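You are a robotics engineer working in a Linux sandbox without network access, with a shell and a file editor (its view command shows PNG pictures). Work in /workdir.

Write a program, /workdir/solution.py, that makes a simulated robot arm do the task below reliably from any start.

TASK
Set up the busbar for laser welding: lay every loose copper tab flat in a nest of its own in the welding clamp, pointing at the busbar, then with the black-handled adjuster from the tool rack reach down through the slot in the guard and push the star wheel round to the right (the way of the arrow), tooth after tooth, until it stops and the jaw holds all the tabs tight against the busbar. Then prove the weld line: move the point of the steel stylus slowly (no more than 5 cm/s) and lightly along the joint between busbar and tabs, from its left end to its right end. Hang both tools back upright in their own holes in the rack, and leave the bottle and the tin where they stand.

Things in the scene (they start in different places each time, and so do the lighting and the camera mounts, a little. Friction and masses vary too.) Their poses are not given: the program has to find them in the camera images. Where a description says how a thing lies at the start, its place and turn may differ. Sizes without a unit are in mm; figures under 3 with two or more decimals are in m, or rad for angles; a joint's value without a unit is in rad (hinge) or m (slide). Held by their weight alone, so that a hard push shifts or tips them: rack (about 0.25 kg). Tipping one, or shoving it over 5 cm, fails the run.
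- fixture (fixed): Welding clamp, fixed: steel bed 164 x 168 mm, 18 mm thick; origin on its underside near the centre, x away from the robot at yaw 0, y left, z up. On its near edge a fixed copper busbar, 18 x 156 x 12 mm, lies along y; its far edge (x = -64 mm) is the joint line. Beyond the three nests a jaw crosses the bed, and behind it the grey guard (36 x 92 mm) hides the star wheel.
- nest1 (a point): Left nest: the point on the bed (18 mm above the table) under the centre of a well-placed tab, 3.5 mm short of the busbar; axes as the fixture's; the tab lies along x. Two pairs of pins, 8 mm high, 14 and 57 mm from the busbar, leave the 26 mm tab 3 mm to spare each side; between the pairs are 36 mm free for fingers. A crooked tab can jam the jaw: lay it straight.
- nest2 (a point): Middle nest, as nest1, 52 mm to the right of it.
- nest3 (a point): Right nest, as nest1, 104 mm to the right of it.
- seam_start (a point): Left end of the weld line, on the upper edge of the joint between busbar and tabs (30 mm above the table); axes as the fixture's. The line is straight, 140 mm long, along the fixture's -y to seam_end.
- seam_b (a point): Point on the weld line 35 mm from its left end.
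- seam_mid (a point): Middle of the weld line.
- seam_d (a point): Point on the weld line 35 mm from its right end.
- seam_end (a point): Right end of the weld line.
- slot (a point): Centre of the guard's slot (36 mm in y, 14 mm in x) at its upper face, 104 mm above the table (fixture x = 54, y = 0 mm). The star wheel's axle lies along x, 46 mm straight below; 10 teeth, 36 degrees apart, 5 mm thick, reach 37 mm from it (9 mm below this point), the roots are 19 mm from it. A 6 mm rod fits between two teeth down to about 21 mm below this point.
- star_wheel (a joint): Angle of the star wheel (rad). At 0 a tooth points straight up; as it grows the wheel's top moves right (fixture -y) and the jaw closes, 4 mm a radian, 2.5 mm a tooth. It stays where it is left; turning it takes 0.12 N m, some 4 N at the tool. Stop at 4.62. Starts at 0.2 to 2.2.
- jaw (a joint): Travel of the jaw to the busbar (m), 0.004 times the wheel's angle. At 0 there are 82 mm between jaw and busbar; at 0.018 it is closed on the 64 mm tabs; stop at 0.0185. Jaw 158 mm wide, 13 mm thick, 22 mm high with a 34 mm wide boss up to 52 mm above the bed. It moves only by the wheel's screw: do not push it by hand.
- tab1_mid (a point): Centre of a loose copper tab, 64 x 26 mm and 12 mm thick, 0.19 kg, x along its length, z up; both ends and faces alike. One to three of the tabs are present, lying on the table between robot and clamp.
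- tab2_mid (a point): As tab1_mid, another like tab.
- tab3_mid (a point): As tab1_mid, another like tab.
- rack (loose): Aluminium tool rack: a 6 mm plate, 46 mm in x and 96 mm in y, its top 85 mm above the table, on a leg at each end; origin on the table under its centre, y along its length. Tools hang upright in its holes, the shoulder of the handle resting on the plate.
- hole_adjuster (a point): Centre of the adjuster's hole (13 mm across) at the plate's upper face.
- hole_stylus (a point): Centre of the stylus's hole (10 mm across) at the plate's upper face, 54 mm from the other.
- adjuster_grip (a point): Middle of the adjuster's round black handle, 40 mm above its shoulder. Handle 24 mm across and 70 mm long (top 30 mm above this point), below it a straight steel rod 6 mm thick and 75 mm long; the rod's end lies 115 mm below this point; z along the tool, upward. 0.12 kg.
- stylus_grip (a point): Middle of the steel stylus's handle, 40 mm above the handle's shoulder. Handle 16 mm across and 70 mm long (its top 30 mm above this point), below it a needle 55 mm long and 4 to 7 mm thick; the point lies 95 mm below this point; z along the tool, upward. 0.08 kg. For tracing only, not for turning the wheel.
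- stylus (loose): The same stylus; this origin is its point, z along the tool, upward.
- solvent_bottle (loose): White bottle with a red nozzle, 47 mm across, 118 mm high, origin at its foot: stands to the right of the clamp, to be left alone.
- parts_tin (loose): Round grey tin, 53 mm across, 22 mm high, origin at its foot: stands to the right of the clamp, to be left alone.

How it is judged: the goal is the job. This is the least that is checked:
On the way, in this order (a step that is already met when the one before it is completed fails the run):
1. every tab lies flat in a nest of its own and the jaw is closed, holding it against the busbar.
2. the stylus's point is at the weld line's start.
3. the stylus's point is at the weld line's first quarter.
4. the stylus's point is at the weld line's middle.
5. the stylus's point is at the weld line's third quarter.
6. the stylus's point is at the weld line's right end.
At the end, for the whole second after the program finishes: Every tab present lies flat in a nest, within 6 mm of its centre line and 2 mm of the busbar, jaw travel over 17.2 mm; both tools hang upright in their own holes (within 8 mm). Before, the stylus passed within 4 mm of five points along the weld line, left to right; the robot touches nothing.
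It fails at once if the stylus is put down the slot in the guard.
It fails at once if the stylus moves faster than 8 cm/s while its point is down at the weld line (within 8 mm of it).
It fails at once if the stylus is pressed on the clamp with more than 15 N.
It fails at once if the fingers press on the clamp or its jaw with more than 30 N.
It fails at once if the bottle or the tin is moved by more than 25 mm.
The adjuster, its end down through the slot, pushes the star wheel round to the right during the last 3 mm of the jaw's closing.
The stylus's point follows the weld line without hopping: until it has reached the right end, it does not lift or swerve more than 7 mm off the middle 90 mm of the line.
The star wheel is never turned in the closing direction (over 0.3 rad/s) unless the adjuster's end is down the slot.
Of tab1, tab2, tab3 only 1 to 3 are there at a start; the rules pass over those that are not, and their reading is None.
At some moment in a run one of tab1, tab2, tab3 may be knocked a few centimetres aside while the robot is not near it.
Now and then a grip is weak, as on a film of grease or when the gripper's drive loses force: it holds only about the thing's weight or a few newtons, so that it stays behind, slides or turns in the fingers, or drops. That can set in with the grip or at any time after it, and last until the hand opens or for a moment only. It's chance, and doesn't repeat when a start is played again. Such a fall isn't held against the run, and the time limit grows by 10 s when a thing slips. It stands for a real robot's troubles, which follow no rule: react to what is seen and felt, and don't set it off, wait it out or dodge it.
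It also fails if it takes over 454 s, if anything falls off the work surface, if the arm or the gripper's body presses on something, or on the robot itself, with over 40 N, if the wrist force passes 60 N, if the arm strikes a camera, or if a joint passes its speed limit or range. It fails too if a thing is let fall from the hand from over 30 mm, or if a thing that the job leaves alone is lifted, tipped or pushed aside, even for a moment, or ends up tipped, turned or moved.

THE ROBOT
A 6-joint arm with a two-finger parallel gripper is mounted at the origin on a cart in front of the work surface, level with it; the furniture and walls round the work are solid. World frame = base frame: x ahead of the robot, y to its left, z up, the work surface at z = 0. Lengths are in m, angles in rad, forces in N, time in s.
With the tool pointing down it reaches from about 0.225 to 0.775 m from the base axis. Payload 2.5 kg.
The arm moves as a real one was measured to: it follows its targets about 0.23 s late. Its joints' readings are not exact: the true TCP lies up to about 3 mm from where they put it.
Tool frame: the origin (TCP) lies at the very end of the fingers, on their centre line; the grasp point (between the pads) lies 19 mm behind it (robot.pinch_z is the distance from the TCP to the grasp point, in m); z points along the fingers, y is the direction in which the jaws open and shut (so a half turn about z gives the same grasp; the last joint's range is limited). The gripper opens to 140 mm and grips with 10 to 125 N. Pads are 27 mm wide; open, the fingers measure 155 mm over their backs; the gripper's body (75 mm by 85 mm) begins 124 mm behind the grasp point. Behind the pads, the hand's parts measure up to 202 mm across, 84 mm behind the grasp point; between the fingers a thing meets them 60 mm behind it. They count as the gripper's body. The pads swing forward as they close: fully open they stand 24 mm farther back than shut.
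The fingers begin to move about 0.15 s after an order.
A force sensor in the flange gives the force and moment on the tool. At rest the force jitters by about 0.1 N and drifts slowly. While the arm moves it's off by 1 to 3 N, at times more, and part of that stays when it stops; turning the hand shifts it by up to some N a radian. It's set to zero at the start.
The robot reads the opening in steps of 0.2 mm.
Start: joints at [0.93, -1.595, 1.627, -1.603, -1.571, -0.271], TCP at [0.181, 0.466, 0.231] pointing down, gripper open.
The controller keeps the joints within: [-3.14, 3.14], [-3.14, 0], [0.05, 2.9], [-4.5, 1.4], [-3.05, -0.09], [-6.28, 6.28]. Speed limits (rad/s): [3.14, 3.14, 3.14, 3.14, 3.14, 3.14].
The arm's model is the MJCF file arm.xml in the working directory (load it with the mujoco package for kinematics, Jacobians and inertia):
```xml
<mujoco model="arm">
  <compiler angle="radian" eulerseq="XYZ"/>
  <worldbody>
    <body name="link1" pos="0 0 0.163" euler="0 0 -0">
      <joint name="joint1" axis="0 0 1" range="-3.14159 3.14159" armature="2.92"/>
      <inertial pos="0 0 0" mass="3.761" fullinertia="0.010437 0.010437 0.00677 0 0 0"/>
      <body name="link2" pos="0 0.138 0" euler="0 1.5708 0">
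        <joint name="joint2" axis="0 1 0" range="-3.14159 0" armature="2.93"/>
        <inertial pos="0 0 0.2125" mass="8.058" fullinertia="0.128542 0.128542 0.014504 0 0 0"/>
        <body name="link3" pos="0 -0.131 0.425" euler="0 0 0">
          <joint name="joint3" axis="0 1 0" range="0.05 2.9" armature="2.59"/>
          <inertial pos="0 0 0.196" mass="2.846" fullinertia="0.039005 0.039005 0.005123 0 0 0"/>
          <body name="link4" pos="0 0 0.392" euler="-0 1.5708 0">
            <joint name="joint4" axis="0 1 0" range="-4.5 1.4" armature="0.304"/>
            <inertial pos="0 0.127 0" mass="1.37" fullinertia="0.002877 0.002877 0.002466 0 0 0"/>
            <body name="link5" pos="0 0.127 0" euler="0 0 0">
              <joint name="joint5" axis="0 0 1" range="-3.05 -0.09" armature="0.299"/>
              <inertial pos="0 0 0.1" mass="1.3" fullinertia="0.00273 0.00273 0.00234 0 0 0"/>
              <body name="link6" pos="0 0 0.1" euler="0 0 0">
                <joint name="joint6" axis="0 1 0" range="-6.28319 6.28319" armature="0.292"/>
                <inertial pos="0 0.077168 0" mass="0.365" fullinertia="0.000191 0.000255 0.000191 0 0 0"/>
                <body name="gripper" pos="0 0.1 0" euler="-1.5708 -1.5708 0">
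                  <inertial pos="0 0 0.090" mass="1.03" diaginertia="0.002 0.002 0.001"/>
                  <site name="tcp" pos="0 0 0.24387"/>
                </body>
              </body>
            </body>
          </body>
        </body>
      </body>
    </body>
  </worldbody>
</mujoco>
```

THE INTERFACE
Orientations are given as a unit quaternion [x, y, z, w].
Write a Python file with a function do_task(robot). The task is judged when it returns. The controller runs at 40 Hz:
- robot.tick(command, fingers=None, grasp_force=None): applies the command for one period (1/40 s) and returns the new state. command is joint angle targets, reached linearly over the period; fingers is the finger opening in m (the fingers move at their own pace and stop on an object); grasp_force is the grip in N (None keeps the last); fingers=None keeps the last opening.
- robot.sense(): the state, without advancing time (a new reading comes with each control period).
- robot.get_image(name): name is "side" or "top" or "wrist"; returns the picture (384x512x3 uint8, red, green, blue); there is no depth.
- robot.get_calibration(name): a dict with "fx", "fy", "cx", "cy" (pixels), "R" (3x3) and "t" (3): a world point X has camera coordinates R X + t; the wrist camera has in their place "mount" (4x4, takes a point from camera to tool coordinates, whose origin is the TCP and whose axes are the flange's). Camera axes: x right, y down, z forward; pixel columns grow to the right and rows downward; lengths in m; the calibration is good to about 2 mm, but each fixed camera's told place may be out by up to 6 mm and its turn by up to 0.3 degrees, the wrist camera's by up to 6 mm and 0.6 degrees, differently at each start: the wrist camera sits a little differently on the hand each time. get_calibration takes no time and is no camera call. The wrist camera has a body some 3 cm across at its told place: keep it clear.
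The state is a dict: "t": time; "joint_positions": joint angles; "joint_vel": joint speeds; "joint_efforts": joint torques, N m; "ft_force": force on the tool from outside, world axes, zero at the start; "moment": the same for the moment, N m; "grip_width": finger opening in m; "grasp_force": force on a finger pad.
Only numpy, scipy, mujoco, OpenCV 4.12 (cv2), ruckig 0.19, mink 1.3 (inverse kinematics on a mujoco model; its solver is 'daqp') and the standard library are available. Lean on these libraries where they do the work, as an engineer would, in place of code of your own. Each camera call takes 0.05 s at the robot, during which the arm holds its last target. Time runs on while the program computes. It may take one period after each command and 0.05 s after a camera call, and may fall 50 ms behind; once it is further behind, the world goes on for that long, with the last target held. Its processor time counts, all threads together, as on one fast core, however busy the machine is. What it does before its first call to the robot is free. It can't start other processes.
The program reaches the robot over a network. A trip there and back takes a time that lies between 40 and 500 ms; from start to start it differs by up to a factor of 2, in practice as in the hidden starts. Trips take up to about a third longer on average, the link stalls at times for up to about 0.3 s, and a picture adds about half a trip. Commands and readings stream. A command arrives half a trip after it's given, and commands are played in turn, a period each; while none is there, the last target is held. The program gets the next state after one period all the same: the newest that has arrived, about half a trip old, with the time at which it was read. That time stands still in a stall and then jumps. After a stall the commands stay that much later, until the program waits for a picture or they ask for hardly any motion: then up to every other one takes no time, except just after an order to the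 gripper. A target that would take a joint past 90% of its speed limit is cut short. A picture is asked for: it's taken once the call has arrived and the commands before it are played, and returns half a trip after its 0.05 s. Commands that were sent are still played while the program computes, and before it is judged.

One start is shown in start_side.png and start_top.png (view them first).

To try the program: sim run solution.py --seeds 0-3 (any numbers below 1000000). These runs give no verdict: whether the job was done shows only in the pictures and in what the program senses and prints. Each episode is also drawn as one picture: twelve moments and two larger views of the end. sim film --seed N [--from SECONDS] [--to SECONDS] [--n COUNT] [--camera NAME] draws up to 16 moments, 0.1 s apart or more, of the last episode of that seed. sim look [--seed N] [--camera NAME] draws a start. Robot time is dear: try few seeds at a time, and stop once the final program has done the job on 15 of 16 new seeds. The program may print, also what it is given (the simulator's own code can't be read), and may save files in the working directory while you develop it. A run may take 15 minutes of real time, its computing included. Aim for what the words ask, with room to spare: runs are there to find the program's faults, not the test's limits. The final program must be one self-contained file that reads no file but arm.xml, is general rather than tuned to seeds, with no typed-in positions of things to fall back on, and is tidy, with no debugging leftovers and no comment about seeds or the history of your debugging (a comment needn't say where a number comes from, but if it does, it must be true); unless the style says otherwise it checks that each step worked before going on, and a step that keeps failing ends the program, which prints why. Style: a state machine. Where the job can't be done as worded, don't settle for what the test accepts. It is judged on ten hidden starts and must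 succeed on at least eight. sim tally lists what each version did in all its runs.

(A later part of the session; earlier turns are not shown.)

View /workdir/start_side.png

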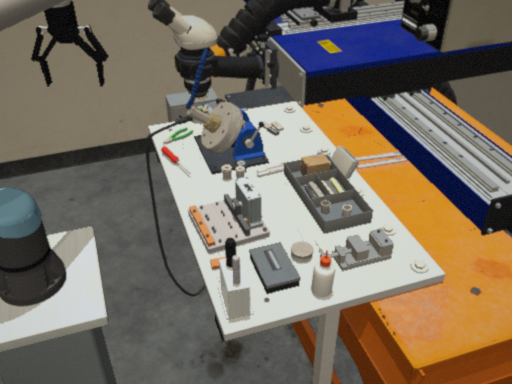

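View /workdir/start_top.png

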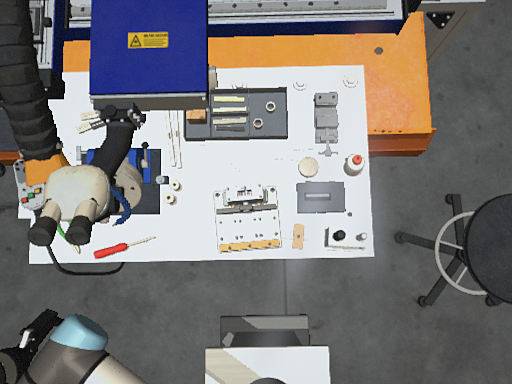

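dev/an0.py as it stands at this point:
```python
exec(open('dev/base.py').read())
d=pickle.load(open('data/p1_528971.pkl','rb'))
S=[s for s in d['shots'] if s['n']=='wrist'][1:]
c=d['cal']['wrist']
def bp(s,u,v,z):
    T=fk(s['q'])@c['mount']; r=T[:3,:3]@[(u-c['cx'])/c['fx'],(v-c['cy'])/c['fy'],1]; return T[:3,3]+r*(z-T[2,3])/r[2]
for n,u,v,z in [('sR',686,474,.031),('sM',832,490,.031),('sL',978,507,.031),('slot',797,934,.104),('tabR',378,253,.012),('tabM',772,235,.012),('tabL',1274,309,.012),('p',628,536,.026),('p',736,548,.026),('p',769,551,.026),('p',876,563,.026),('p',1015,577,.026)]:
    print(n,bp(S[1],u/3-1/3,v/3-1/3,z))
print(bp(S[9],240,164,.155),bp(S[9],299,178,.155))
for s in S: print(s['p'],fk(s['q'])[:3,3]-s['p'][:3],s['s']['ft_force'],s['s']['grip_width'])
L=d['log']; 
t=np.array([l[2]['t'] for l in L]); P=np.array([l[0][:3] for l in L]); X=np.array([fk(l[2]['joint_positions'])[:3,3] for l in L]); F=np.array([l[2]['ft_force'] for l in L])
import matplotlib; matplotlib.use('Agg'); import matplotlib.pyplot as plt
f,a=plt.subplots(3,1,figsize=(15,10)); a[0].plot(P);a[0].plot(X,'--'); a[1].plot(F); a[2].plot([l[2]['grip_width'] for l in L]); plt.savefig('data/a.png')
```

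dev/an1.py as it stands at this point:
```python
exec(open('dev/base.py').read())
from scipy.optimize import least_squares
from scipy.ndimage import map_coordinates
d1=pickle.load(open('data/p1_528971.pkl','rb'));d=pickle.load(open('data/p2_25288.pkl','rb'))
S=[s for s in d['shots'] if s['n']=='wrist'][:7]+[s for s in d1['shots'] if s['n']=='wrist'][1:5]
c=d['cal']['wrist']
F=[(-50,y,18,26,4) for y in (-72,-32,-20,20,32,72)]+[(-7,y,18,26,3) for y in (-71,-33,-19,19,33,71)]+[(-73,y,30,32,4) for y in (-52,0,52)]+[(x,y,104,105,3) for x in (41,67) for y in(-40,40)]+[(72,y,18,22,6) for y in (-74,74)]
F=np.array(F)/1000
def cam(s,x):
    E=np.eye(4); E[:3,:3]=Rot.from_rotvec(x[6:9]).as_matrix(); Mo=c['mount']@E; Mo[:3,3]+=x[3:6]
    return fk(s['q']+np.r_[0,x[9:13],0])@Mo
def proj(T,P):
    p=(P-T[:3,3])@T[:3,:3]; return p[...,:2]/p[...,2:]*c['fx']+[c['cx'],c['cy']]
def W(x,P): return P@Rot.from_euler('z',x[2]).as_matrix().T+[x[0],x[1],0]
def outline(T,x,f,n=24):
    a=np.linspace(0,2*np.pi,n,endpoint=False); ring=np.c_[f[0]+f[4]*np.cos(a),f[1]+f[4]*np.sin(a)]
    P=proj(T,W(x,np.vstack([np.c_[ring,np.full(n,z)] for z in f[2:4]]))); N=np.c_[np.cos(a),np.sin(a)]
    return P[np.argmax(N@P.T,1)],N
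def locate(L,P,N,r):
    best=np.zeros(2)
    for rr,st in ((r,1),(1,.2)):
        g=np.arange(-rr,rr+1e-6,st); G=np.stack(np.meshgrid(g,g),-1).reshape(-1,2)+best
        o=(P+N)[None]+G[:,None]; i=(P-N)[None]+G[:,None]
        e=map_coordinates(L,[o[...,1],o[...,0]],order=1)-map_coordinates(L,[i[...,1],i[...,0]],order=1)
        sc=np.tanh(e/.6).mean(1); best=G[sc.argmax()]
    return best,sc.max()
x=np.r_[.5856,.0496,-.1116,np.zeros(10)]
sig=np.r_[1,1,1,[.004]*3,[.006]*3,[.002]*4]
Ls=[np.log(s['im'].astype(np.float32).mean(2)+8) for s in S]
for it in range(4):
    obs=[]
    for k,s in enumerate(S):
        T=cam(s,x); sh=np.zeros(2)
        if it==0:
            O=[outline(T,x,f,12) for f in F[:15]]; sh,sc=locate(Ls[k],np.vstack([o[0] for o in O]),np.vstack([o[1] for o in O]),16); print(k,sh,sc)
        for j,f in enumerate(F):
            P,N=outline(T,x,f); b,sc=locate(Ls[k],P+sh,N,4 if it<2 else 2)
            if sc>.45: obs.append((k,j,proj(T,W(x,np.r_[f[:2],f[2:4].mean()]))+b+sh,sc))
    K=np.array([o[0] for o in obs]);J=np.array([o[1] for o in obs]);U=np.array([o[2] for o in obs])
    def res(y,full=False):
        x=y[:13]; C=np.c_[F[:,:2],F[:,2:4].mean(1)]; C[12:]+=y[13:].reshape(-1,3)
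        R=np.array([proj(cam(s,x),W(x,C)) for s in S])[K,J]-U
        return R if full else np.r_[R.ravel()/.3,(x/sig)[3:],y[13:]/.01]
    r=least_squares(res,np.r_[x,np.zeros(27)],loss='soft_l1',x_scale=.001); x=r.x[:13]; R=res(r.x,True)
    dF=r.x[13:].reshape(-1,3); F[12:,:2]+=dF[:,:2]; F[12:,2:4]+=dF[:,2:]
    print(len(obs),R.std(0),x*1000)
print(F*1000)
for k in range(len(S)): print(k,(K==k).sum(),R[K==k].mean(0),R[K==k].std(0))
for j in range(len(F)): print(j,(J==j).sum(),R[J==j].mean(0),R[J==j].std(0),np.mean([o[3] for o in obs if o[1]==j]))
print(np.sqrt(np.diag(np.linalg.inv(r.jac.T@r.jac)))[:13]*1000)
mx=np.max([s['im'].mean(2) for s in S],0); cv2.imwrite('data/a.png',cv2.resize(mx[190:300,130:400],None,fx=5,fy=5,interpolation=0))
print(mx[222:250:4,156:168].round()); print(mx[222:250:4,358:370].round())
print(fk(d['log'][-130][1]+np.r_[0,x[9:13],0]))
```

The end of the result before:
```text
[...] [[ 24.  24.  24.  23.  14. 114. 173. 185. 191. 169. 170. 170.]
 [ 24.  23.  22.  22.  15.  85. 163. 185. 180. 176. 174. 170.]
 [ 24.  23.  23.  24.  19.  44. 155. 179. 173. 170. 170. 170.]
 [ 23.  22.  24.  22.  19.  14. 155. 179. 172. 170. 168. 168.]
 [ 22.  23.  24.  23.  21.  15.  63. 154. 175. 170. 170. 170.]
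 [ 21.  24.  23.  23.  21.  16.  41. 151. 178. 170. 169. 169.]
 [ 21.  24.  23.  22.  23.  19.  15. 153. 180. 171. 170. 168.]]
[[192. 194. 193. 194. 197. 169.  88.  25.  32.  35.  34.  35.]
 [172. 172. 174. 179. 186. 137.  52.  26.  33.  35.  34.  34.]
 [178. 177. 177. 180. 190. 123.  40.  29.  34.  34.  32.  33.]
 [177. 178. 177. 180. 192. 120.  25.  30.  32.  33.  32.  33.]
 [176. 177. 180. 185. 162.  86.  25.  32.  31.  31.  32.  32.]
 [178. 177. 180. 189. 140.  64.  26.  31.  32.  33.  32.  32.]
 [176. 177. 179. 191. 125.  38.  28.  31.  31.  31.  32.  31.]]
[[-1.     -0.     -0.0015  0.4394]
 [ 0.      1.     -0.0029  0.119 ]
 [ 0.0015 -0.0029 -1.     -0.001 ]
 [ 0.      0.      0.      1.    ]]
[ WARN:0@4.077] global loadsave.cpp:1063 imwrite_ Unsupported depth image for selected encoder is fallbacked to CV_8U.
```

```bash
cd /workdir; mkdir -p src; cat > src/a_head.py <<'E'
"""Set up a busbar for laser welding: load the tabs, close the clamp, prove the seam.

The job is a state machine (class Job). Things are found roughly by the top camera and then
closely by the wrist camera, which is calibrated on the clamp's pins and screws at each start.
Lengths are in m, angles in rad, forces in N; poses are 4x4 matrices.
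"""
import itertools
import os
from collections import Counter, deque
from dataclasses import dataclass

import cv2
import mink
import mujoco
import numpy as np
import ruckig
from scipy.ndimage import map_coordinates
from scipy.optimize import least_squares
from scipy.spatial.transform import Rotation

cv2.setNumThreads(1)

MM = 1e-3
PERIOD = 1 / 40

# The clamp, in its own frame.
BED_Z = 18 * MM
SEAM_X, SEAM_Z, SEAM_HALF = -64 * MM, 30 * MM, 70 * MM
BUSBAR_CENTRE, BUSBAR_SIZE = np.array([-73, 0, 24]) * MM, np.array([18, 156, 12]) * MM
NEST_X, NEST_YS = -28.5 * MM, (52 * MM, 0.0, -52 * MM)
SLOT_X, SLOT_Z = 54 * MM, 104 * MM
JAW_OPEN_X, JAW_CLOSED = 18 * MM, 18 * MM
# Its dark pins and screw heads, as upright cylinders: x, y, bottom, top, radius.
LANDMARKS = MM * np.array(
    [(-50, y, 18, 26, 4) for y in (-72, -32, -20, 20, 32, 72)]
    + [(-7, y, 18, 26, 3) for y in (-71, -33, -19, 19, 33, 71)]
    + [(x, y, 104, 105, 3) for x in (40, 68) for y in (-40, 40)]
    + [(68, y, 18, 23, 6) for y in (-74, 74)])

TAB_SIZE = np.array([64, 26, 12]) * MM

# The rack and its tools.
RACK_Z, RACK_SIZE, HOLE_SPACING = 85 * MM, np.array([46, 96, 85]) * MM, 54 * MM
HANDLE_LENGTH = 70 * MM


@dataclass
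class Tool:
    name: str
    radius: float           # of the handle
    shank: float            # length from the shoulder to the tip
    shank_radius: float
    hole: np.ndarray = None  # centre of its hole at the plate's upper face, once found


class Failure(Exception):
    """The job cannot go on."""


# ---------------------------------------------------------------------------- geometry

def pose(xyz=(0, 0, 0), yaw=0.0, pitch=0.0, roll=0.0):
    T = np.eye(4)
    T[:3, :3] = Rotation.from_euler("ZYX", [yaw, pitch, roll]).as_matrix()
    T[:3, 3] = xyz
    return T


def down(xyz, yaw):
    """The hand pointing down, with its camera on the side that yaw points to."""
    return pose(xyz, yaw, roll=np.pi)


def shifted(T, offset):
    T = T.copy()
    T[:3, 3] += offset
    return T


def raised(T, height):
    return shifted(T, (0, 0, height))


def at_height(T, z):
    return raised(T, z - T[2, 3])


def apply(T, points):
    return np.asarray(points) @ T[:3, :3].T + T[:3, 3]


def yaw_of(T):
    return np.arctan2(T[1, 0], T[0, 0])


def wrap(angle, centre=0.0, period=2 * np.pi):
    return (angle - centre + period / 2) % period - period / 2 + centre


def circle(count):
    angle = np.linspace(0, 2 * np.pi, count, endpoint=False)
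    return np.c_[np.cos(angle), np.sin(angle)]


def box(size, centre=(0, 0, 0)):
    return np.array(list(itertools.product((-0.5, 0.5), repeat=3))) * size + centre


def cylinder(x, y, bottom, top, radius, count=24):
    rim = circle(count) * radius + (x, y)
    return np.vstack([np.c_[rim, np.full(count, z)] for z in (bottom, top)])


def grid(half, step):
    ticks = np.arange(-half, half + step / 2, step)
    return np.stack(np.meshgrid(ticks, ticks), -1).reshape(-1, 2)


# ---------------------------------------------------------------------------- the arm

class Kinematics:
    """The arm's model, with the joint offsets that the calibration finds."""

    def __init__(self):
        beside = os.path.join(os.path.dirname(os.path.abspath(globals().get("__file__", "."))), "arm.xml")
        self.model = mujoco.MjModel.from_xml_path(beside if os.path.exists(beside) else "arm.xml")
        self.data = mujoco.MjData(self.model)
        self.configuration = mink.Configuration(self.model)
        self.task = mink.FrameTask("tcp", "site", position_cost=1.0, orientation_cost=0.3)
        self.offsets = np.zeros(6)

    def forward(self, joints, offsets=None):
        self.data.qpos[:] = joints + (self.offsets if offsets is None else offsets)
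        mujoco.mj_kinematics(self.model, self.data)
        T = np.eye(4)
        T[:3, :3] = self.data.site_xmat[0].reshape(3, 3)
        T[:3, 3] = self.data.site_xpos[0]
        return T

    def inverse(self, T, near):
        self.configuration.update(near + self.offsets)
        self.task.set_target(mink.SE3.from_matrix(T))
        for _ in range(10):
            step = mink.solve_ik(self.configuration, [self.task], 1.0, "daqp", damping=1e-9)
            self.configuration.integrate_inplace(step, 1.0)
            if np.abs(self.task.compute_error(self.configuration)).max() < 1e-5:
                return self.configuration.q - self.offsets
        raise Failure(f"the point {T[:3, 3].round(3)} is out of reach")


class Arm:
    """Straight-line moves, guarded moves and the gripper."""

    def __init__(self, robot, kinematics):
        self.robot, self.kinematics = robot, kinematics
        self.state = robot.sense()
        self.joints = np.array(self.state["joint_positions"])
        self.forces = deque([np.zeros(3)], maxlen=12)
        self.zero = np.zeros(3)

    @property
    def target(self):
        return self.kinematics.forward(self.joints)

    @property
    def actual(self):
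        return self.kinematics.forward(self.state["joint_positions"])

    @property
    def width(self):
        return self.state["grip_width"]

    def force(self, readings=3):
        """The force on the hand since the last tare, averaged over the newest readings."""
        return np.mean(list(self.forces)[-readings:], axis=0) - self.zero

    def tick(self, T=None, **gripper):
        if T is not None:
            self.joints = self.kinematics.inverse(T, self.joints)
        self.state = self.robot.tick(self.joints, **gripper)
        self.forces.append(np.array(self.state["ft_force"]))

    def hold(self, seconds):
        for _ in range(round(seconds / PERIOD)):
            self.tick()

    def settle(self, watch=None):
        """Wait until the readings show the arm at rest on its target; True if watch() fires first."""
        start = self.state["t"]
        while self.state["t"] - start < 2.0:
            self.tick()
            if watch and watch():
                return True
            there = np.abs(self.state["joint_positions"] - self.joints).max() < 4e-4
            if there and np.abs(self.state["joint_vel"]).max() < 5e-3:
                break
        return False

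    def tare(self):
        self.settle()
        self.hold(0.2)
        self.zero = np.mean(list(self.forces)[-8:], axis=0)

    def line(self, goal, speed, acceleration=0.6):
        """The poses, a period apart, of a jerk-limited straight move."""
        start = self.target
        travel = goal[:3, 3] - start[:3, 3]
        turn = Rotation.from_matrix(goal[:3, :3] @ start[:3, :3].T).as_rotvec()
        # The hand's yaw stays within a half turn of 3 pi / 4, so that the last joint never winds up.
        spin = wrap(yaw_of(goal), 0.75 * np.pi) - wrap(yaw_of(start), 0.75 * np.pi)
        if abs(spin) > 2.0:
            turn = Rotation.from_matrix(pose(yaw=-spin)[:3, :3] @ goal[:3, :3] @ start[:3, :3].T).as_rotvec()
        else:
            spin = 0.0
        length = max(np.linalg.norm(travel), 1e-5)
        angle = max(np.linalg.norm(turn) + abs(spin), 1e-5)
        plan = ruckig.InputParameter(1)
        plan.current_position, plan.target_position = [0.0], [1.0]
        plan.max_velocity = [min(speed / length, 1.5 / angle)]
        plan.max_acceleration = [min(acceleration / length, 3.5 / angle)]
        plan.max_jerk = [8 * plan.max_acceleration[0]]
        trajectory = ruckig.Trajectory(1)
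        ruckig.Ruckig(1).calculate(plan, trajectory)
        for k in range(1, int(trajectory.duration / PERIOD) + 2):
            s = trajectory.at_time(min(k * PERIOD, trajectory.duration))[0][0]
            T = shifted(start, s * travel)
            rotation = Rotation.from_rotvec([0, 0, s * spin]) * Rotation.from_rotvec(s * turn)
            T[:3, :3] = rotation.as_matrix() @ start[:3, :3]
            yield T

    def move(self, goal, speed=0.25):
        for T in self.line(goal, speed):
            self.tick(T)

    def guarded(self, goal, speed, watch, wait=True):
        """Move until watch() fires. Returns the pose where it did, and goes back there; else None."""
        for T in self.line(goal, speed):
            self.tick(T)
            if watch():
                break
        else:
            if not (wait and self.settle(watch)):
                return None
        contact = self.actual
        self.move(contact, 0.05)
        return contact

    def pushes(self, limit):
        return lambda: np.linalg.norm(self.force()) > limit

    def fingers(self, width, force=None, wait=True):
        """Order an opening and wait until the fingers are there or have stopped on something."""
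        self.tick(fingers=width, grasp_force=force)
        start, widths = self.state["t"], deque(maxlen=10)
        while wait and self.state["t"] - start < 4.0:
            last = self.state["t"]
            self.tick()
            if self.state["t"] > last:
                widths.append(self.width)
            stopped = self.state["t"] - start > 1.2 and np.ptp(widths) < 0.3 * MM
            if stopped or abs(self.width - width) < 0.5 * MM:
                break
        return self.width
E
cat > src/b_vision.py <<'E'


# ---------------------------------------------------------------------------- vision

class View:
    """A picture and the pose of the camera that took it."""

    def __init__(self, image, calibration, camera, joints=None):
        self.image = np.asarray(image, np.float32)
        self.focal = np.array([calibration["fx"], calibration["fy"]])
        self.centre = np.array([calibration["cx"], calibration["cy"]])
        self.camera, self.joints = camera, joints
        self.log = np.log(self.image.mean(2) + 8)   # edges keep their height in shadow

    def project(self, points, camera=None):
        camera = self.camera if camera is None else camera
        local = (np.asarray(points) - camera[:3, 3]) @ camera[:3, :3]
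        return local[..., :2] / local[..., 2:] * self.focal + self.centre

    def on_plane(self, pixels, z):
        """Where the pixels' rays meet the level plane at height z."""
        flat = (np.asarray(pixels, float) - self.centre) / self.focal
        rays = np.concatenate([flat, np.ones_like(flat[..., :1])], -1) @ self.camera[:3, :3].T
        return self.camera[:3, 3] + rays * (z - self.camera[2, 3]) / rays[..., 2:]

    def silhouette(self, points, margin=0):
        mask = np.zeros(self.log.shape, np.uint8)
        hull = cv2.convexHull(np.round(self.project(points) * 16).astype(np.int32))
        cv2.fillConvexPoly(mask, hull, 1, shift=4)
        return cv2.dilate(mask, np.ones((2 * margin + 1,) * 2, np.uint8)) > 0

    def copper(self):
        """Positive on copper, in light or shadow, and negative elsewhere."""
        red, green, blue = np.moveaxis(self.image, 2, 0)
        total = red + green + blue + 30
        warm = (red - blue) / total - 0.13
        not_red = (green - 0.27 * red) / total
        not_yellow = (red - green) / total - 0.045
        return np.minimum(warm, 4 * np.minimum(not_red, not_yellow))

    def contrast(self, pixels, normals):
        """From -1 to 1: how much brighter it is just ahead of each pixel than just behind it."""
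        return np.tanh((sample(self.log, pixels + normals) - sample(self.log, pixels - normals)) / 0.6)


def sample(image, pixels):
    return map_coordinates(image, [pixels[..., 1], pixels[..., 0]], order=1, mode="nearest")


def blobs(mask, smallest):
    count, labels, stats, centres = cv2.connectedComponentsWithStats(mask.astype(np.uint8))
    return [(labels == k, centres[k]) for k in range(1, count) if stats[k, cv2.CC_STAT_AREA] >= smallest]


def pixels_of(mask):
    return np.argwhere(mask)[:, ::-1].astype(float)


def hull_edges(pixels):
    """Corners of the convex hull, and the outward normal of the edge that starts at each."""
    corners = pixels[cv2.convexHull(pixels.astype(np.float32), returnPoints=False)[:, 0]]
    edges = np.roll(corners, -1, 0) - corners
    normals = edges[:, ::-1] * (1, -1) / (np.linalg.norm(edges, axis=1, keepdims=True) + 1e-9)
    return corners, normals


def outline(pixels, count):
    """Evenly spaced points on the convex hull, with their outward normals."""
    corners, normals = hull_edges(pixels)
    closed = np.vstack([corners, corners[:1]])
    along = np.r_[0, np.cumsum(np.linalg.norm(np.diff(closed, axis=0), axis=1))]
    at = (np.arange(count) + 0.5) / count * along[-1]
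    points = np.c_[np.interp(at, along, closed[:, 0]), np.interp(at, along, closed[:, 1])]
    return points, normals[np.searchsorted(along, at) - 1]


def in_work_area(point):
    return 0.28 < np.hypot(point[0], point[1]) < 0.76 and abs(point[1]) < 0.36


def bar_in(view, mask, z):
    """Centre, direction, length and width of a blob that is taken to lie at height z."""
    flat = view.on_plane(pixels_of(mask), z)[:, :2]
    variances, axes = np.linalg.eigh(np.cov(flat.T))
    width, length = np.sqrt(12 * np.maximum(variances, 0))
    return flat.mean(0), np.arctan2(axes[1, 1], axes[0, 1]), length, width


def rough_clamp(top):
    """The clamp's pose, from the long copper busbar in the top view."""
    for mask, _ in blobs(top.copper() > 0, 150):
        centre, direction, length, width = bar_in(top, mask, SEAM_Z)
        if in_work_area(centre) and 135 * MM < length < 185 * MM and width < 32 * MM:
            yaw = wrap(direction + np.pi / 2, 0, np.pi)
            return pose((*centre, 0), yaw) @ pose((-BUSBAR_CENTRE[0], 0, 0))
    return None


def rough_adjuster(top):
    """Where the black handle stands, from the top view."""
    height = RACK_Z + HANDLE_LENGTH / 2
    best, best_score = None, 0.6
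    dark = cv2.morphologyEx((top.image.max(2) < 65).astype(np.uint8), cv2.MORPH_OPEN, np.ones((4, 4), np.uint8))
    for mask, centre in blobs(dark, 50):
        point = top.on_plane(centre, height)
        if mask.sum() < 260 and in_work_area(point):
            handle = cylinder(*point[:2], RACK_Z, RACK_Z + HANDLE_LENGTH, 12 * MM)
            points, normals = outline(top.project(handle), 24)
            score = top.contrast(points, 2 * normals).mean()
            if score > best_score:
                best, best_score = point[:2], score
    return best


def best_shift(view, points, normals, reach):
    """The shift of an outline that best makes it dark inside and bright outside, and its score."""
    best = np.zeros(2)
    for half, step in ((reach, 1.0), (0.8, 0.2)):
        shifts = best + grid(half, step)
        scores = view.contrast(points + shifts[:, None], normals).mean(1)
        best = shifts[scores.argmax()]
    return best, scores.max()


def find_landmarks(view, clamp, reach):
    """The clamp's landmarks near their expected places: their indices and their centres' pixels."""
    outlines = [outline(view.project(apply(clamp, cylinder(*mark))), 20) for mark in LANDMARKS]
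    pins = [np.vstack(part)[::2] for part in zip(*outlines[:12])]
    common, _ = best_shift(view, *pins, reach)
    found = [best_shift(view, points + common, normals, 3) for points, normals in outlines]
    seen = np.array([score > 0.55 for _, score in found])
    pixels = view.project(apply(clamp, landmark_centres())) + common + [shift for shift, _ in found]
    return np.flatnonzero(seen), pixels[seen]


def landmark_centres():
    return np.c_[LANDMARKS[:, :2], LANDMARKS[:, 2:4].mean(1)]


# Middle of each pad's far edge, as it shows with the hand wide open (tool frame).
PAD_ENDS = np.array([[0, -70, -21.7], [0, 70, -21.7]]) * MM


def pad_columns(views, mount):
    """The image columns of PAD_ENDS. The black fingers are what stays dark in every view."""
    brightest = np.max([view.image.mean(2) for view in views], axis=0)
    columns = []
    for (u, v), inward in zip(views[0].project(PAD_ENDS, mount), (1, -1)):
        across = u + inward * np.arange(-18, 18, 0.1)
        crossings = []
        for row in v + np.arange(-6, 7):
            profile = sample(brightest, np.c_[across, np.full_like(across, row)])
            crossings.append(across[np.argmax(profile > (profile[:30].mean() + profile[-60:].mean()) / 2)])
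        columns.append(np.mean(crossings))
    return np.array(columns)


def calibrate(views, kinematics, told_mount, rough):
    """Fit the clamp's pose, the wrist camera's mount and the joint offsets to views of the clamp.

    Returns those three and the typical misfit in pixels.
    """
    spread = np.r_[20 * MM, 20 * MM, 0.05, [4 * MM] * 3, [0.006] * 3, [0.002] * 4]
    pads = pad_columns(views, told_mount)

    def unpack(x):
        x = x * spread
        clamp = shifted(rough @ pose(yaw=x[2]), (x[0], x[1], 0))
        return clamp, shifted(told_mount @ pose((0, 0, 0), *x[6:9]), x[3:6]), np.r_[0, x[9:], 0]

    def misfits(x):
        clamp, mount, offsets = unpack(x)
        centres = apply(clamp, landmark_centres())
        return np.concatenate([
            (view.project(centres[seen], kinematics.forward(view.joints, offsets) @ mount) - pixels).ravel()
            for view, (seen, pixels) in zip(views, sightings)])

    def residuals(x):
        pad_misfit = views[0].project(PAD_ENDS, unpack(x)[1])[:, 0] - pads
        return np.r_[misfits(x) / 0.25, np.diff(pad_misfit) / 0.3, x]

    x = np.zeros(len(spread))
    for reach in (24, 3):
        clamp, mount, offsets = unpack(x)
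        for view in views:
            view.camera = kinematics.forward(view.joints, offsets) @ mount
        sightings = [find_landmarks(view, clamp, reach) for view in views]
        x = least_squares(residuals, x, loss="soft_l1", max_nfev=40).x
    enough = min(len(seen) for seen, _ in sightings) >= 8
    return (*unpack(x), np.median(np.abs(misfits(x))) if enough else np.inf)


def handle_scores(views, places, radius):
    """For each place, how well the views show the edges of a tool's handle standing there."""
    middle = places.mean(0)
    top = RACK_Z + HANDLE_LENGTH
    handle = cylinder(*middle, RACK_Z, top, radius)
    scores = np.zeros(len(places))
    for view in views:
        anchors = [view.project(np.c_[places, np.full(len(places), z)]) - view.project((*middle, z))
                   for z in (RACK_Z, top)]
        foot, head = view.project([(*middle, RACK_Z), (*middle, top)])
        for shape, weight in ((handle, 0.6), (handle[len(handle) // 2:], 0.4)):
            points, normals = outline(view.project(shape), 36)
            up = np.clip((points - foot) @ (head - foot) / (np.sum((head - foot) ** 2) + 1e-9), 0, 1)
            up = up[:, None] if shape is handle else 1.0
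            moved = points + anchors[0][:, None] * (1 - up) + anchors[1][:, None] * up
            edges = np.abs(view.contrast(moved, normals))
            scores += weight * np.sqrt(edges + 0.01).mean(1) / len(views)
    return scores


def find_handle(views, guesses, radius, reach):
    """The best place for a handle within reach of any of the guesses, and its score."""
    best, best_score = None, -1.0
    for guess in guesses:
        places = guess + grid(reach, 1 * MM)
        scores = handle_scores(views, places, radius)
        if scores.max() > best_score:
            best, best_score = places[scores.argmax()], scores.max()
    places = best + grid(1 * MM, 0.2 * MM)
    scores = handle_scores(views, places, radius)
    return places[scores.argmax()], scores.max()


def tab_outlines(view, clamp):
    """For each copper blob of about a tab's size: its mask and the points of its outline."""
    copper = view.copper()
    busbar = view.silhouette(apply(clamp, box(BUSBAR_SIZE, BUSBAR_CENTRE)), 1)
    beside_busbar = cv2.dilate(busbar.astype(np.uint8), np.ones((3, 3), np.uint8))
    found = []
    for mask, centre in blobs((copper > 0) & ~busbar, 30):
        point = view.on_plane(centre, TAB_SIZE[2])
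        area = mask.sum() * (view.camera[2, 3] - point[2]) ** 2 / view.focal.prod()
        behind_clamp = apply(np.linalg.inv(clamp), point)[0] > 0.06
        if not in_work_area(point) or behind_clamp or not 450 * MM**2 < area < 6000 * MM**2:
            continue
        near = cv2.dilate(mask.astype(np.uint8), np.ones((3, 3), np.uint8)) > 0
        fine = cv2.resize(np.where(near & ~busbar, copper, -0.13), None, fx=3, fy=3) > 0
        contours, _ = cv2.findContours(fine.astype(np.uint8), cv2.RETR_EXTERNAL, cv2.CHAIN_APPROX_NONE)
        points = (max(contours, key=len)[::4, 0] - 1) / 3
        found.append((mask, points[sample(beside_busbar.astype(float), points) < 0.5]))
    return found


def outside_tab(view, tab, points):
    """How many pixels each point lies outside the silhouette of a tab with this pose."""
    corners, normals = hull_edges(view.project(apply(tab, box(TAB_SIZE))))
    return (points @ normals.T - np.sum(corners * normals, 1)).max(1)


def fit_tab(sightings, start, free=False):
    """Fit a tab's pose to (view, outline) pairs: level at its height, or free to rise and tilt.

    Returns the pose and the share of the outlines that it explains.
    """
    def tab(x):
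        x = np.r_[x, np.zeros(6 - len(x))]
        return shifted(start @ pose(), (x[0], x[1], x[3])) @ np.block(
            [[start[:3, :3].T @ pose(yaw=x[2])[:3, :3] @ start[:3, :3] @ pose(pitch=x[4], roll=x[5])[:3, :3],
              np.zeros((3, 1))], [np.zeros((1, 3)), 1]])

    def residuals(x):
        T = tab(x)
        return np.concatenate([outside_tab(view, T, points) for view, points in sightings])

    scale = np.array([MM, MM, 0.03, MM, 0.05, 0.05])[:6 if free else 3]
    x = np.zeros(len(scale))
    for loss in ("soft_l1", "cauchy"):
        x = least_squares(residuals, x, x_scale=scale, loss=loss, f_scale=0.7, max_nfev=20, xtol=1e-4).x
    return tab(x), np.mean(np.abs(residuals(x)) < 1.2)


def flat_tab(view, mask, points, floor):
    """The pose of a tab that lies flat at height floor, and how well that fits."""
    centre, direction, _, _ = bar_in(view, mask, floor + 0.8 * TAB_SIZE[2])
    return fit_tab([(view, points)], pose((*centre, floor + TAB_SIZE[2] / 2), direction))


def jaw_travel(view, clamp):
    """The jaw's travel, from the dark silhouette of its two wings."""
    travels = np.arange(-1, 19.6, 0.1) * MM
    ys = np.r_[np.arange(46, 77, 2), -np.arange(46, 77, 2)] * MM
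    normal = np.diff(view.project(apply(clamp, [(0, 0, 0.03), (-MM, 0, 0.03)])), axis=0)[0]
    normal /= np.linalg.norm(normal)
    eye = apply(np.linalg.inv(clamp), view.camera[:3, 3])[0]
    scores = np.zeros(len(travels))
    for side, depth in ((1, 0.0), (-1, 13 * MM)):
        x = JAW_OPEN_X - travels + depth
        z = np.where(side * (eye - x) < 0, BED_Z, BED_Z + 22 * MM)
        edge = np.stack(np.broadcast_arrays(x[:, None], ys, z[:, None]), -1)
        scores += view.contrast(view.project(apply(clamp, edge)), side * normal).mean(1)
    return travels[scores.argmax()]
E
cat > dev/an2.py <<'E'
exec(open('src/a_head.py').read()+open('src/b_vision.py').read())
import pickle,time
np.set_printoptions(precision=4,suppress=True,linewidth=160)
d1=pickle.load(open('data/p1_528971.pkl','rb'));d=pickle.load(open('data/p2_25288.pkl','rb'))
K=Kinematics(); cw=d['cal']['wrist']; ct=d['cal']['top']
E=np.eye(4);E[:3,:3]=ct['R'];E[:3,3]=ct['t']; E=np.linalg.inv(E)
top=View(d1['shots'][0]['im'],ct,E)
t=time.time();rc=rough_clamp(top);ra=rough_adjuster(top);print(rc[:3,3],yaw_of(rc),ra,time.time()-t)
for m,p in tab_outlines(top,rc):
    T,q=flat_tab(top,m,p,0);print(T[:3,3],yaw_of(T),q)
V=[View(s['im'],cw,None,s['q']) for s in d['shots'] if s['n']=='wrist']
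V1=[View(s['im'],cw,None,s['q']) for s in d1['shots'] if s['n']=='wrist']
for idx in ([0,2,3,4],[1,2,3,6],[0,2,3],[0,1,2,3,4,5,6]):
    t=time.time();clamp,mount,off,mis=calibrate([V[i] for i in idx],K,cw['mount'],rc)
    print(clamp[:3,3],yaw_of(clamp),(mount-cw['mount'])[:3,3],off,mis,time.time()-t)
K.offsets=off
for v in V+V1: v.camera=K.forward(v.joints)@mount
for vs in ([V[7]],[V[8]],[V[9]],[V[10]],[V1[8]],[V1[9]],[V1[10]],V[7:11],V[9:11]):
    t=time.time();a,s=find_handle(vs,[ra],.012,.02); b,s2=find_handle(vs,a+circle(48)*.054,.008,.004); print(a,s,b,s2,np.linalg.norm(a-b),time.time()-t)
for v in V[:2]+V[8:9]+V1[1:8]:
    t=time.time()
    for m,p in tab_outlines(v,clamp):
        T,q=flat_tab(v,m,p,0);print('  ',T[:3,3],round(wrap(yaw_of(T),0,np.pi),3),round(q,2),end='')
    print(time.time()-t)
print([jaw_travel(v,clamp) for v in V[:7]])
for i in list(range(5,17)):
    im=cv2.imread(f'pics/look_{i}.png')[...,::-1]; v=View(im,ct,E); rc=rough_clamp(v); print(rc[:2,3],rough_adjuster(v),len(tab_outlines(v,rc)))
E
python3 dev/an2.py
```

```text
[0.5808 0.0527 0.    ] -0.10475708497744662 None 0.2656543254852295
[0.4426 0.2196 0.006 ] -2.945194098564059 1.0
[ 0.4244 -0.1002  0.006 ] -2.8338858964807616 1.0
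[0.417  0.0398 0.006 ] 2.702234641604785 1.0
[0.588  0.0496 0.    ] -0.10385493334018803 [-0.0007 -0.0008 -0.0011] [ 0.     -0.0071  0.0001  0.0033 -0.0029  0.    ] 0.040424424690741034 1.7111139297485352
[0.5889 0.0496 0.    ] -0.10647955013514131 [-0.0009 -0.0007 -0.0012] [ 0.     -0.0053 -0.0023  0.0037 -0.0025  0.    ] 0.13033074286663293 0.5014572143554688
[0.5885 0.0497 0.    ] -0.1042785597912009 [-0.0008 -0.0006 -0.0011] [ 0.     -0.0066 -0.0004  0.0027 -0.0023  0.    ] 0.04988264870294756 0.4127366542816162
[0.5886 0.0494 0.    ] -0.10505755063017155 [-0.0012 -0.0009 -0.0015] [ 0.     -0.0063  0.0001  0.0018 -0.0031  0.    ] 0.15957628091828724 0.8059139251708984
Traceback (most recent call last):
  File "/workdir/dev/an2.py", line 19, in <module>
    t=time.time();a,s=find_handle(vs,[ra],.012,.02); b,s2=find_handle(vs,a+circle(48)*.054,.008,.004); print(a,s,b,s2,np.linalg.norm(a-b),time.time()-t)
                      ~~~~~~~~~~~^^^^^^^^^^^^^^^^^^
  File "<string>", line 480, in find_handle
TypeError: unsupported operand type(s) for +: 'NoneType' and 'float'
```

```bash
cd /workdir; sed -i 's/-70, -21.7\], \[0, 70, -21.7/-70, -26.0], [0, 70, -26.0/' src/b_vision.py; cat > dev/an3.py <<'E'
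exec(open('src/a_head.py').read()+open('src/b_vision.py').read())
import pickle,time
np.set_printoptions(precision=4,suppress=True,linewidth=160)
d1=pickle.load(open('data/p1_528971.pkl','rb'))
ct=d1['cal']['top']
E=np.eye(4);E[:3,:3]=ct['R'];E[:3,3]=ct['t']; E=np.linalg.inv(E)
for im in [d1['shots'][0]['im'],cv2.imread('start_top.png')[...,::-1]]+[cv2.imread(f'pics/look_{i}.png')[...,::-1] for i in range(5,17)]:
    top=View(im,ct,E)
    dark = cv2.morphologyEx((top.image.max(2) < 65).astype(np.uint8), cv2.MORPH_OPEN, np.ones((3, 3), np.uint8))
    for mask, centre in blobs(dark, 30):
        point = top.on_plane(centre, .12)
        if mask.sum() < 260 and in_work_area(point):
            points, normals = outline(top.project(cylinder(*point[:2], RACK_Z, RACK_Z + HANDLE_LENGTH, 12 * MM)), 24)
            print(point[:2],mask.sum(),round(top.contrast(points, 2 * normals).mean(),2),int(np.median(top.image.max(2)[mask])),end=' | ')
    print()
print(d1['shots'][0]['im'].max(2)[240:258,322:338])
E
python3 dev/an3.py
```

```text
[0.7138 0.1505] 34 0.04 56 | [ 0.6678 -0.0387] 51 -0.01 54 | [0.6683 0.1402] 48 0.01 54 | [0.6568 0.2953] 34 -0.02 34 | [ 0.4299 -0.175 ] 73 1.0 28 | 
[0.6674 0.0317] 36 -0.12 56 | [ 0.6671 -0.0596] 54 0.01 55 | [0.6685 0.1439] 57 0.05 56 | [0.6432 0.2763] 96 0.06 54 | [ 0.4181 -0.1905] 34 0.53 34 | 
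[0.6788 0.2663] 31 0.01 33 | [0.5236 0.3539] 243 0.21 37 | [ 0.4249 -0.1944] 93 1.0 32 | 
[0.7076 0.0119] 99 -0.05 58 | [0.7094 0.1519] 96 -0.01 57 | [0.6997 0.2956] 33 -0.02 30 | [0.6449 0.0516] 70 -0.09 60 | [0.6406 0.097 ] 63 -0.02 60 | [ 0.461  -0.1447] 92 0.99 36 | 
[0.7394 0.1485] 71 0.04 53 | [ 0.6951 -0.0583] 30 0.2 43 | [0.6948 0.0928] 66 -0.13 49 | [0.6948 0.0111] 78 -0.1 48 | [0.6946 0.1657] 33 0.1 46 | [0.6694 0.2888] 101 0.01 50 | [0.6224 0.2922] 38 0.27 53 | [0.6024 0.0396] 53 -0.06 53 | [ 0.5979 -0.007 ] 55 -0.27 55 | [ 0.575 -0.001] 40 0.11 46 | [ 0.464  -0.1694] 89 0.99 28 | 
[0.6864 0.2736] 32 -0.07 35 | [0.5299 0.3584] 246 0.2 37 | [ 0.448  -0.2003] 40 0.55 18 | [ 0.4356 -0.3346] 112 0.39 44 | 
[0.7141 0.1502] 36 0.04 56 | [0.6678 0.0441] 48 -0.14 55 | [ 0.6675 -0.0473] 30 0.18 54 | [0.6682 0.1365] 39 0.04 55 | [0.6568 0.2953] 34 -0.02 34 | [ 0.4307 -0.1751] 82 1.0 29 | 
[0.742  0.0445] 48 -0.38 56 | [ 0.6808 -0.028 ] 96 -0.02 52 | [0.6828 0.1165] 129 0.06 51 | [0.6229 0.0658] 66 -0.14 52 | [0.6197 0.0194] 63 -0.19 51 | [0.5699 0.3359] 33 0.08 45 | [ 0.4376 -0.1718] 37 0.58 17 | 
[0.594  0.3435] 30 0.14 49 | [ 0.4234 -0.3213] 84 0.26 57 | 
[0.7057 0.1136] 159 -0.13 50 | [0.6371 0.1151] 57 -0.09 54 | [0.6319 0.0659] 60 -0.25 54 | [ 0.4431 -0.1372] 41 0.56 20 | 
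[0.6718 0.2883] 32 -0.1 33 | [0.6487 0.3015] 61 0.28 59 | [0.6118 0.2999] 34 0.31 57 | [0.597  0.0519] 65 -0.28 54 | [0.5942 0.0988] 62 -0.08 54 | [ 0.4484 -0.1674] 41 0.58 19 | 
[0.7371 0.1162] 36 0.03 53 | [0.6932 0.1225] 90 0.01 49 | [ 0.6858 -0.0319] 141 -0.03 51 | [0.6278 0.0234] 68 -0.01 57 | [ 0.6288 -0.0223] 78 -0.02 56 | [ 0.4319 -0.1274] 36 0.58 16 | 
[ 0.4481 -0.1703] 30 0.45 59 | 
[0.6722 0.1007] 174 0.02 57 | [ 0.6644 -0.0657] 33 0.17 56 | [0.6687 0.2758] 33 -0.03 32 | [ 0.4182 -0.1635] 90 1.0 33 | [ 0.3868 -0.3498] 220 0.22 56 | 
[[235 232 239 240 240 240 238 238 238 238 236 236 236 237 235 235]
 [216 208 221 226 229 221 236 232 237 239 238 238 237 236 237 236]
 [211 213 193 188 195 173 215 212 220 232 229 229 237 233 238 239]
 [215 216 215 215 217 216 214 214 196 213 199 198 219 210 219 232]
 [221 222 214 214 217 216 215 215 216 216 215 215 215 216 196 213]
 [237 241 226 223 224 217 215 215 215 216 218 216 216 216 216 217]
 [228 238 229 224 223 216 216 222 222 225 223 221 222 217 218 218]
 [237 237 220 201 193 221 229 240 230 234 220 231 240 226 223 224]
 [236 237 238 239 240 239 238 238 218 221 196 223 237 240 224 224]
 [236 236 235 236 236 237 236 236 237 238 238 238 237 239 199 198]
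 [235 235 236 236 235 236 235 235 236 237 236 235 236 237 240 241]
 [236 236 236 236 235 235 236 236 235 236 235 235 235 235 237 237]
 [236 235 235 236 235 236 235 236 235 235 236 234 235 236 236 236]
 [234 236 235 236 236 236 236 236 236 235 236 235 235 236 235 236]
 [236 235 236 236 235 236 236 235 235 236 235 236 235 236 236 235]
 [236 237 237 235 236 235 235 236 235 236 235 235 235 236 235 236]
 [236 237 236 237 237 236 237 237 237 238 239 239 239 239 240 241]
 [244 244 244 244 244 243 244 243 244 242 241 241 241 239 233 233]]
```

```bash
cd /workdir; python3 - <<'E'
s=open('src/b_vision.py').read()
a=s.index("    dark = cv2.morphologyEx((top.image.max(2) < 65)"); b=s.index("def best_shift")
s=s[:a]+'''    for level in (60, 90, 120, 150):
        dark = (top.image.max(2) < level).astype(np.uint8)
        for mask, centre in blobs(cv2.morphologyEx(dark, cv2.MORPH_OPEN, np.ones((5, 5), np.uint8)), 40):
            point = top.on_plane(centre, height)
            if mask.sum() < 260 and in_work_area(point):
                handle = cylinder(*point[:2], RACK_Z, RACK_Z + HANDLE_LENGTH, 12 * MM)
                points, normals = outline(top.project(handle), 24)
                score = top.contrast(points, 2 * normals).mean()
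                if score > best_score:
                    best, best_score = point[:2], score
    return best


'''+s[b:]
open('src/b_vision.py','w').write(s)
E
python3 dev/an2.py
```

```text
[0.5808 0.0527 0.    ] -0.10475708497744662 [ 0.4309 -0.1756] 0.46301794052124023
[0.4426 0.2196 0.006 ] -2.945194098564059 1.0
[ 0.4244 -0.1002  0.006 ] -2.8338858964807616 1.0
[0.417  0.0398 0.006 ] 2.702234641604785 1.0
[0.5882 0.0495 0.    ] -0.10349237773780229 [-0.0007 -0.0008 -0.0054] [ 0.     -0.0001  0.0016 -0.0011 -0.0031  0.    ] 0.038622347375422805 1.2092432975769043
[0.5888 0.0494 0.    ] -0.10554417658388207 [-0.0005 -0.0007 -0.0051] [ 0.      0.0004 -0.0003 -0.0002 -0.0029  0.    ] 0.16902777057705975 0.6895358562469482
[0.5885 0.0496 0.    ] -0.10424570953648489 [-0.0006 -0.0006 -0.0054] [ 0.      0.0004  0.0009 -0.0011 -0.0025  0.    ] 0.04365419185215558 0.5767862796783447
[0.5885 0.0493 0.    ] -0.10524712644065763 [-0.0008 -0.0008 -0.0049] [ 0.     -0.0001  0.0002 -0.0001 -0.0032  0.    ] 0.17684061757709912 0.9145300388336182
[ 0.4387 -0.182 ] 0.8453523218631744 [ 0.4273 -0.2335] 0.8757005035877228 0.052794260639639844 0.11652112007141113
[ 0.4359 -0.1826] 0.7881151735782623 [ 0.4263 -0.2333] 0.8410124480724335 0.05164725383499058 0.12232494354248047
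[ 0.4377 -0.1828] 0.7757666110992432 [ 0.4276 -0.2338] 0.9126125574111938 0.05196611084931083 0.12666797637939453
[ 0.4371 -0.1808] 0.9247026443481445 [ 0.4266 -0.2332] 0.8013143837451935 0.053417465725043516 0.11913919448852539
[ 0.4347 -0.1822] 0.7748045325279236 [ 0.4259 -0.2337] 0.8287313878536224 0.052292085459568684 0.11498785018920898
[ 0.4361 -0.1804] 0.8518816530704498 [ 0.4263 -0.2331] 0.8197703957557678 0.05364969976155178 0.1237483024597168
[ 0.4385 -0.1812] 0.8645662069320679 [ 0.4274 -0.2334] 0.8568848371505737 0.05334391362433954 0.11789751052856445
[ 0.4371 -0.1808] 0.6932855322957039 [ 0.4269 -0.2335] 0.8187156096100807 0.053724566224480165 0.4346141815185547
[ 0.4369 -0.1808] 0.7689770013093948 [ 0.4269 -0.2335] 0.8138305321335793 0.05368677351319039 0.20163393020629883
   [ 0.4307 -0.1053  0.006 ] 0.338 0.86   [0.424  0.0355 0.006 ] -0.435 0.84   [0.4496 0.2164 0.006 ] 0.206 0.590.09955906867980957
   [0.4579 0.2389 0.006 ] -0.929 0.280.058409929275512695
   [0.4253 0.0368 0.006 ] -0.431 0.67   [ 0.4312 -0.1054  0.006 ] 0.317 0.690.08490729331970215
   [0.425  0.0353 0.006 ] -0.449 1.0   [ 0.4317 -0.1054  0.006 ] 0.336 0.91   [0.45   0.2164 0.006 ] 0.208 0.640.08646225929260254
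   [0.4248 0.0354 0.006 ] -0.447 1.0   [ 0.4312 -0.105   0.006 ] 0.343 0.87   [0.4498 0.2163 0.006 ] 0.206 0.630.08549761772155762
   [0.4246 0.0353 0.006 ] -0.453 0.99   [ 0.4303 -0.1056  0.006 ] 0.323 0.950.05922412872314453
   [0.4494 0.2175 0.006 ] 0.227 0.9   [ 0.4602 -0.0899  0.006 ] 1.125 0.24   [0.4243 0.0355 0.006 ] -0.436 1.00.14409875869750977
   [0.4492 0.2174 0.006 ] 0.208 1.0   [0.4249 0.0352 0.006 ] -0.46 0.990.06862521171569824
   [0.4246 0.0354 0.006 ] -0.45 1.0   [ 0.4315 -0.1061  0.006 ] 0.323 0.68   [0.4498 0.2194 0.006 ] 0.214 0.610.11277055740356445
   [0.4248 0.0355 0.006 ] -0.471 0.87   [ 0.4312 -0.1056  0.006 ] 0.324 1.0   [0.4496 0.2194 0.006 ] 0.339 0.50.1311492919921875
[np.float64(0.006099999999999999), np.float64(0.006299999999999998), np.float64(0.006199999999999999), np.float64(0.006399999999999999), np.float64(0.006299999999999998), np.float64(0.006199999999999999), np.float64(0.005899999999999999)]
[0.5907 0.068 ] [ 0.4248 -0.1944] 3
[0.6189 0.0745] [ 0.4605 -0.145 ] 3
[0.5767 0.019 ] [ 0.4637 -0.1691] 1
[0.5131 0.0166] [ 0.4498 -0.2073] 1
[0.5808 0.0529] [ 0.4309 -0.1755] 3
[0.5989 0.046 ] [ 0.4405 -0.1782] 3
[0.5826 0.0202] [ 0.4609 -0.1511] 1
[0.6094 0.0982] [ 0.4455 -0.1438] 3
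[0.5709 0.0755] [ 0.4516 -0.1739] 4
[ 0.6054 -0.0003] [ 0.4366 -0.1319] 2
[0.5723 0.0392] [ 0.4507 -0.1767] 1
[0.5692 0.0237] [ 0.4182 -0.1635] 3
```

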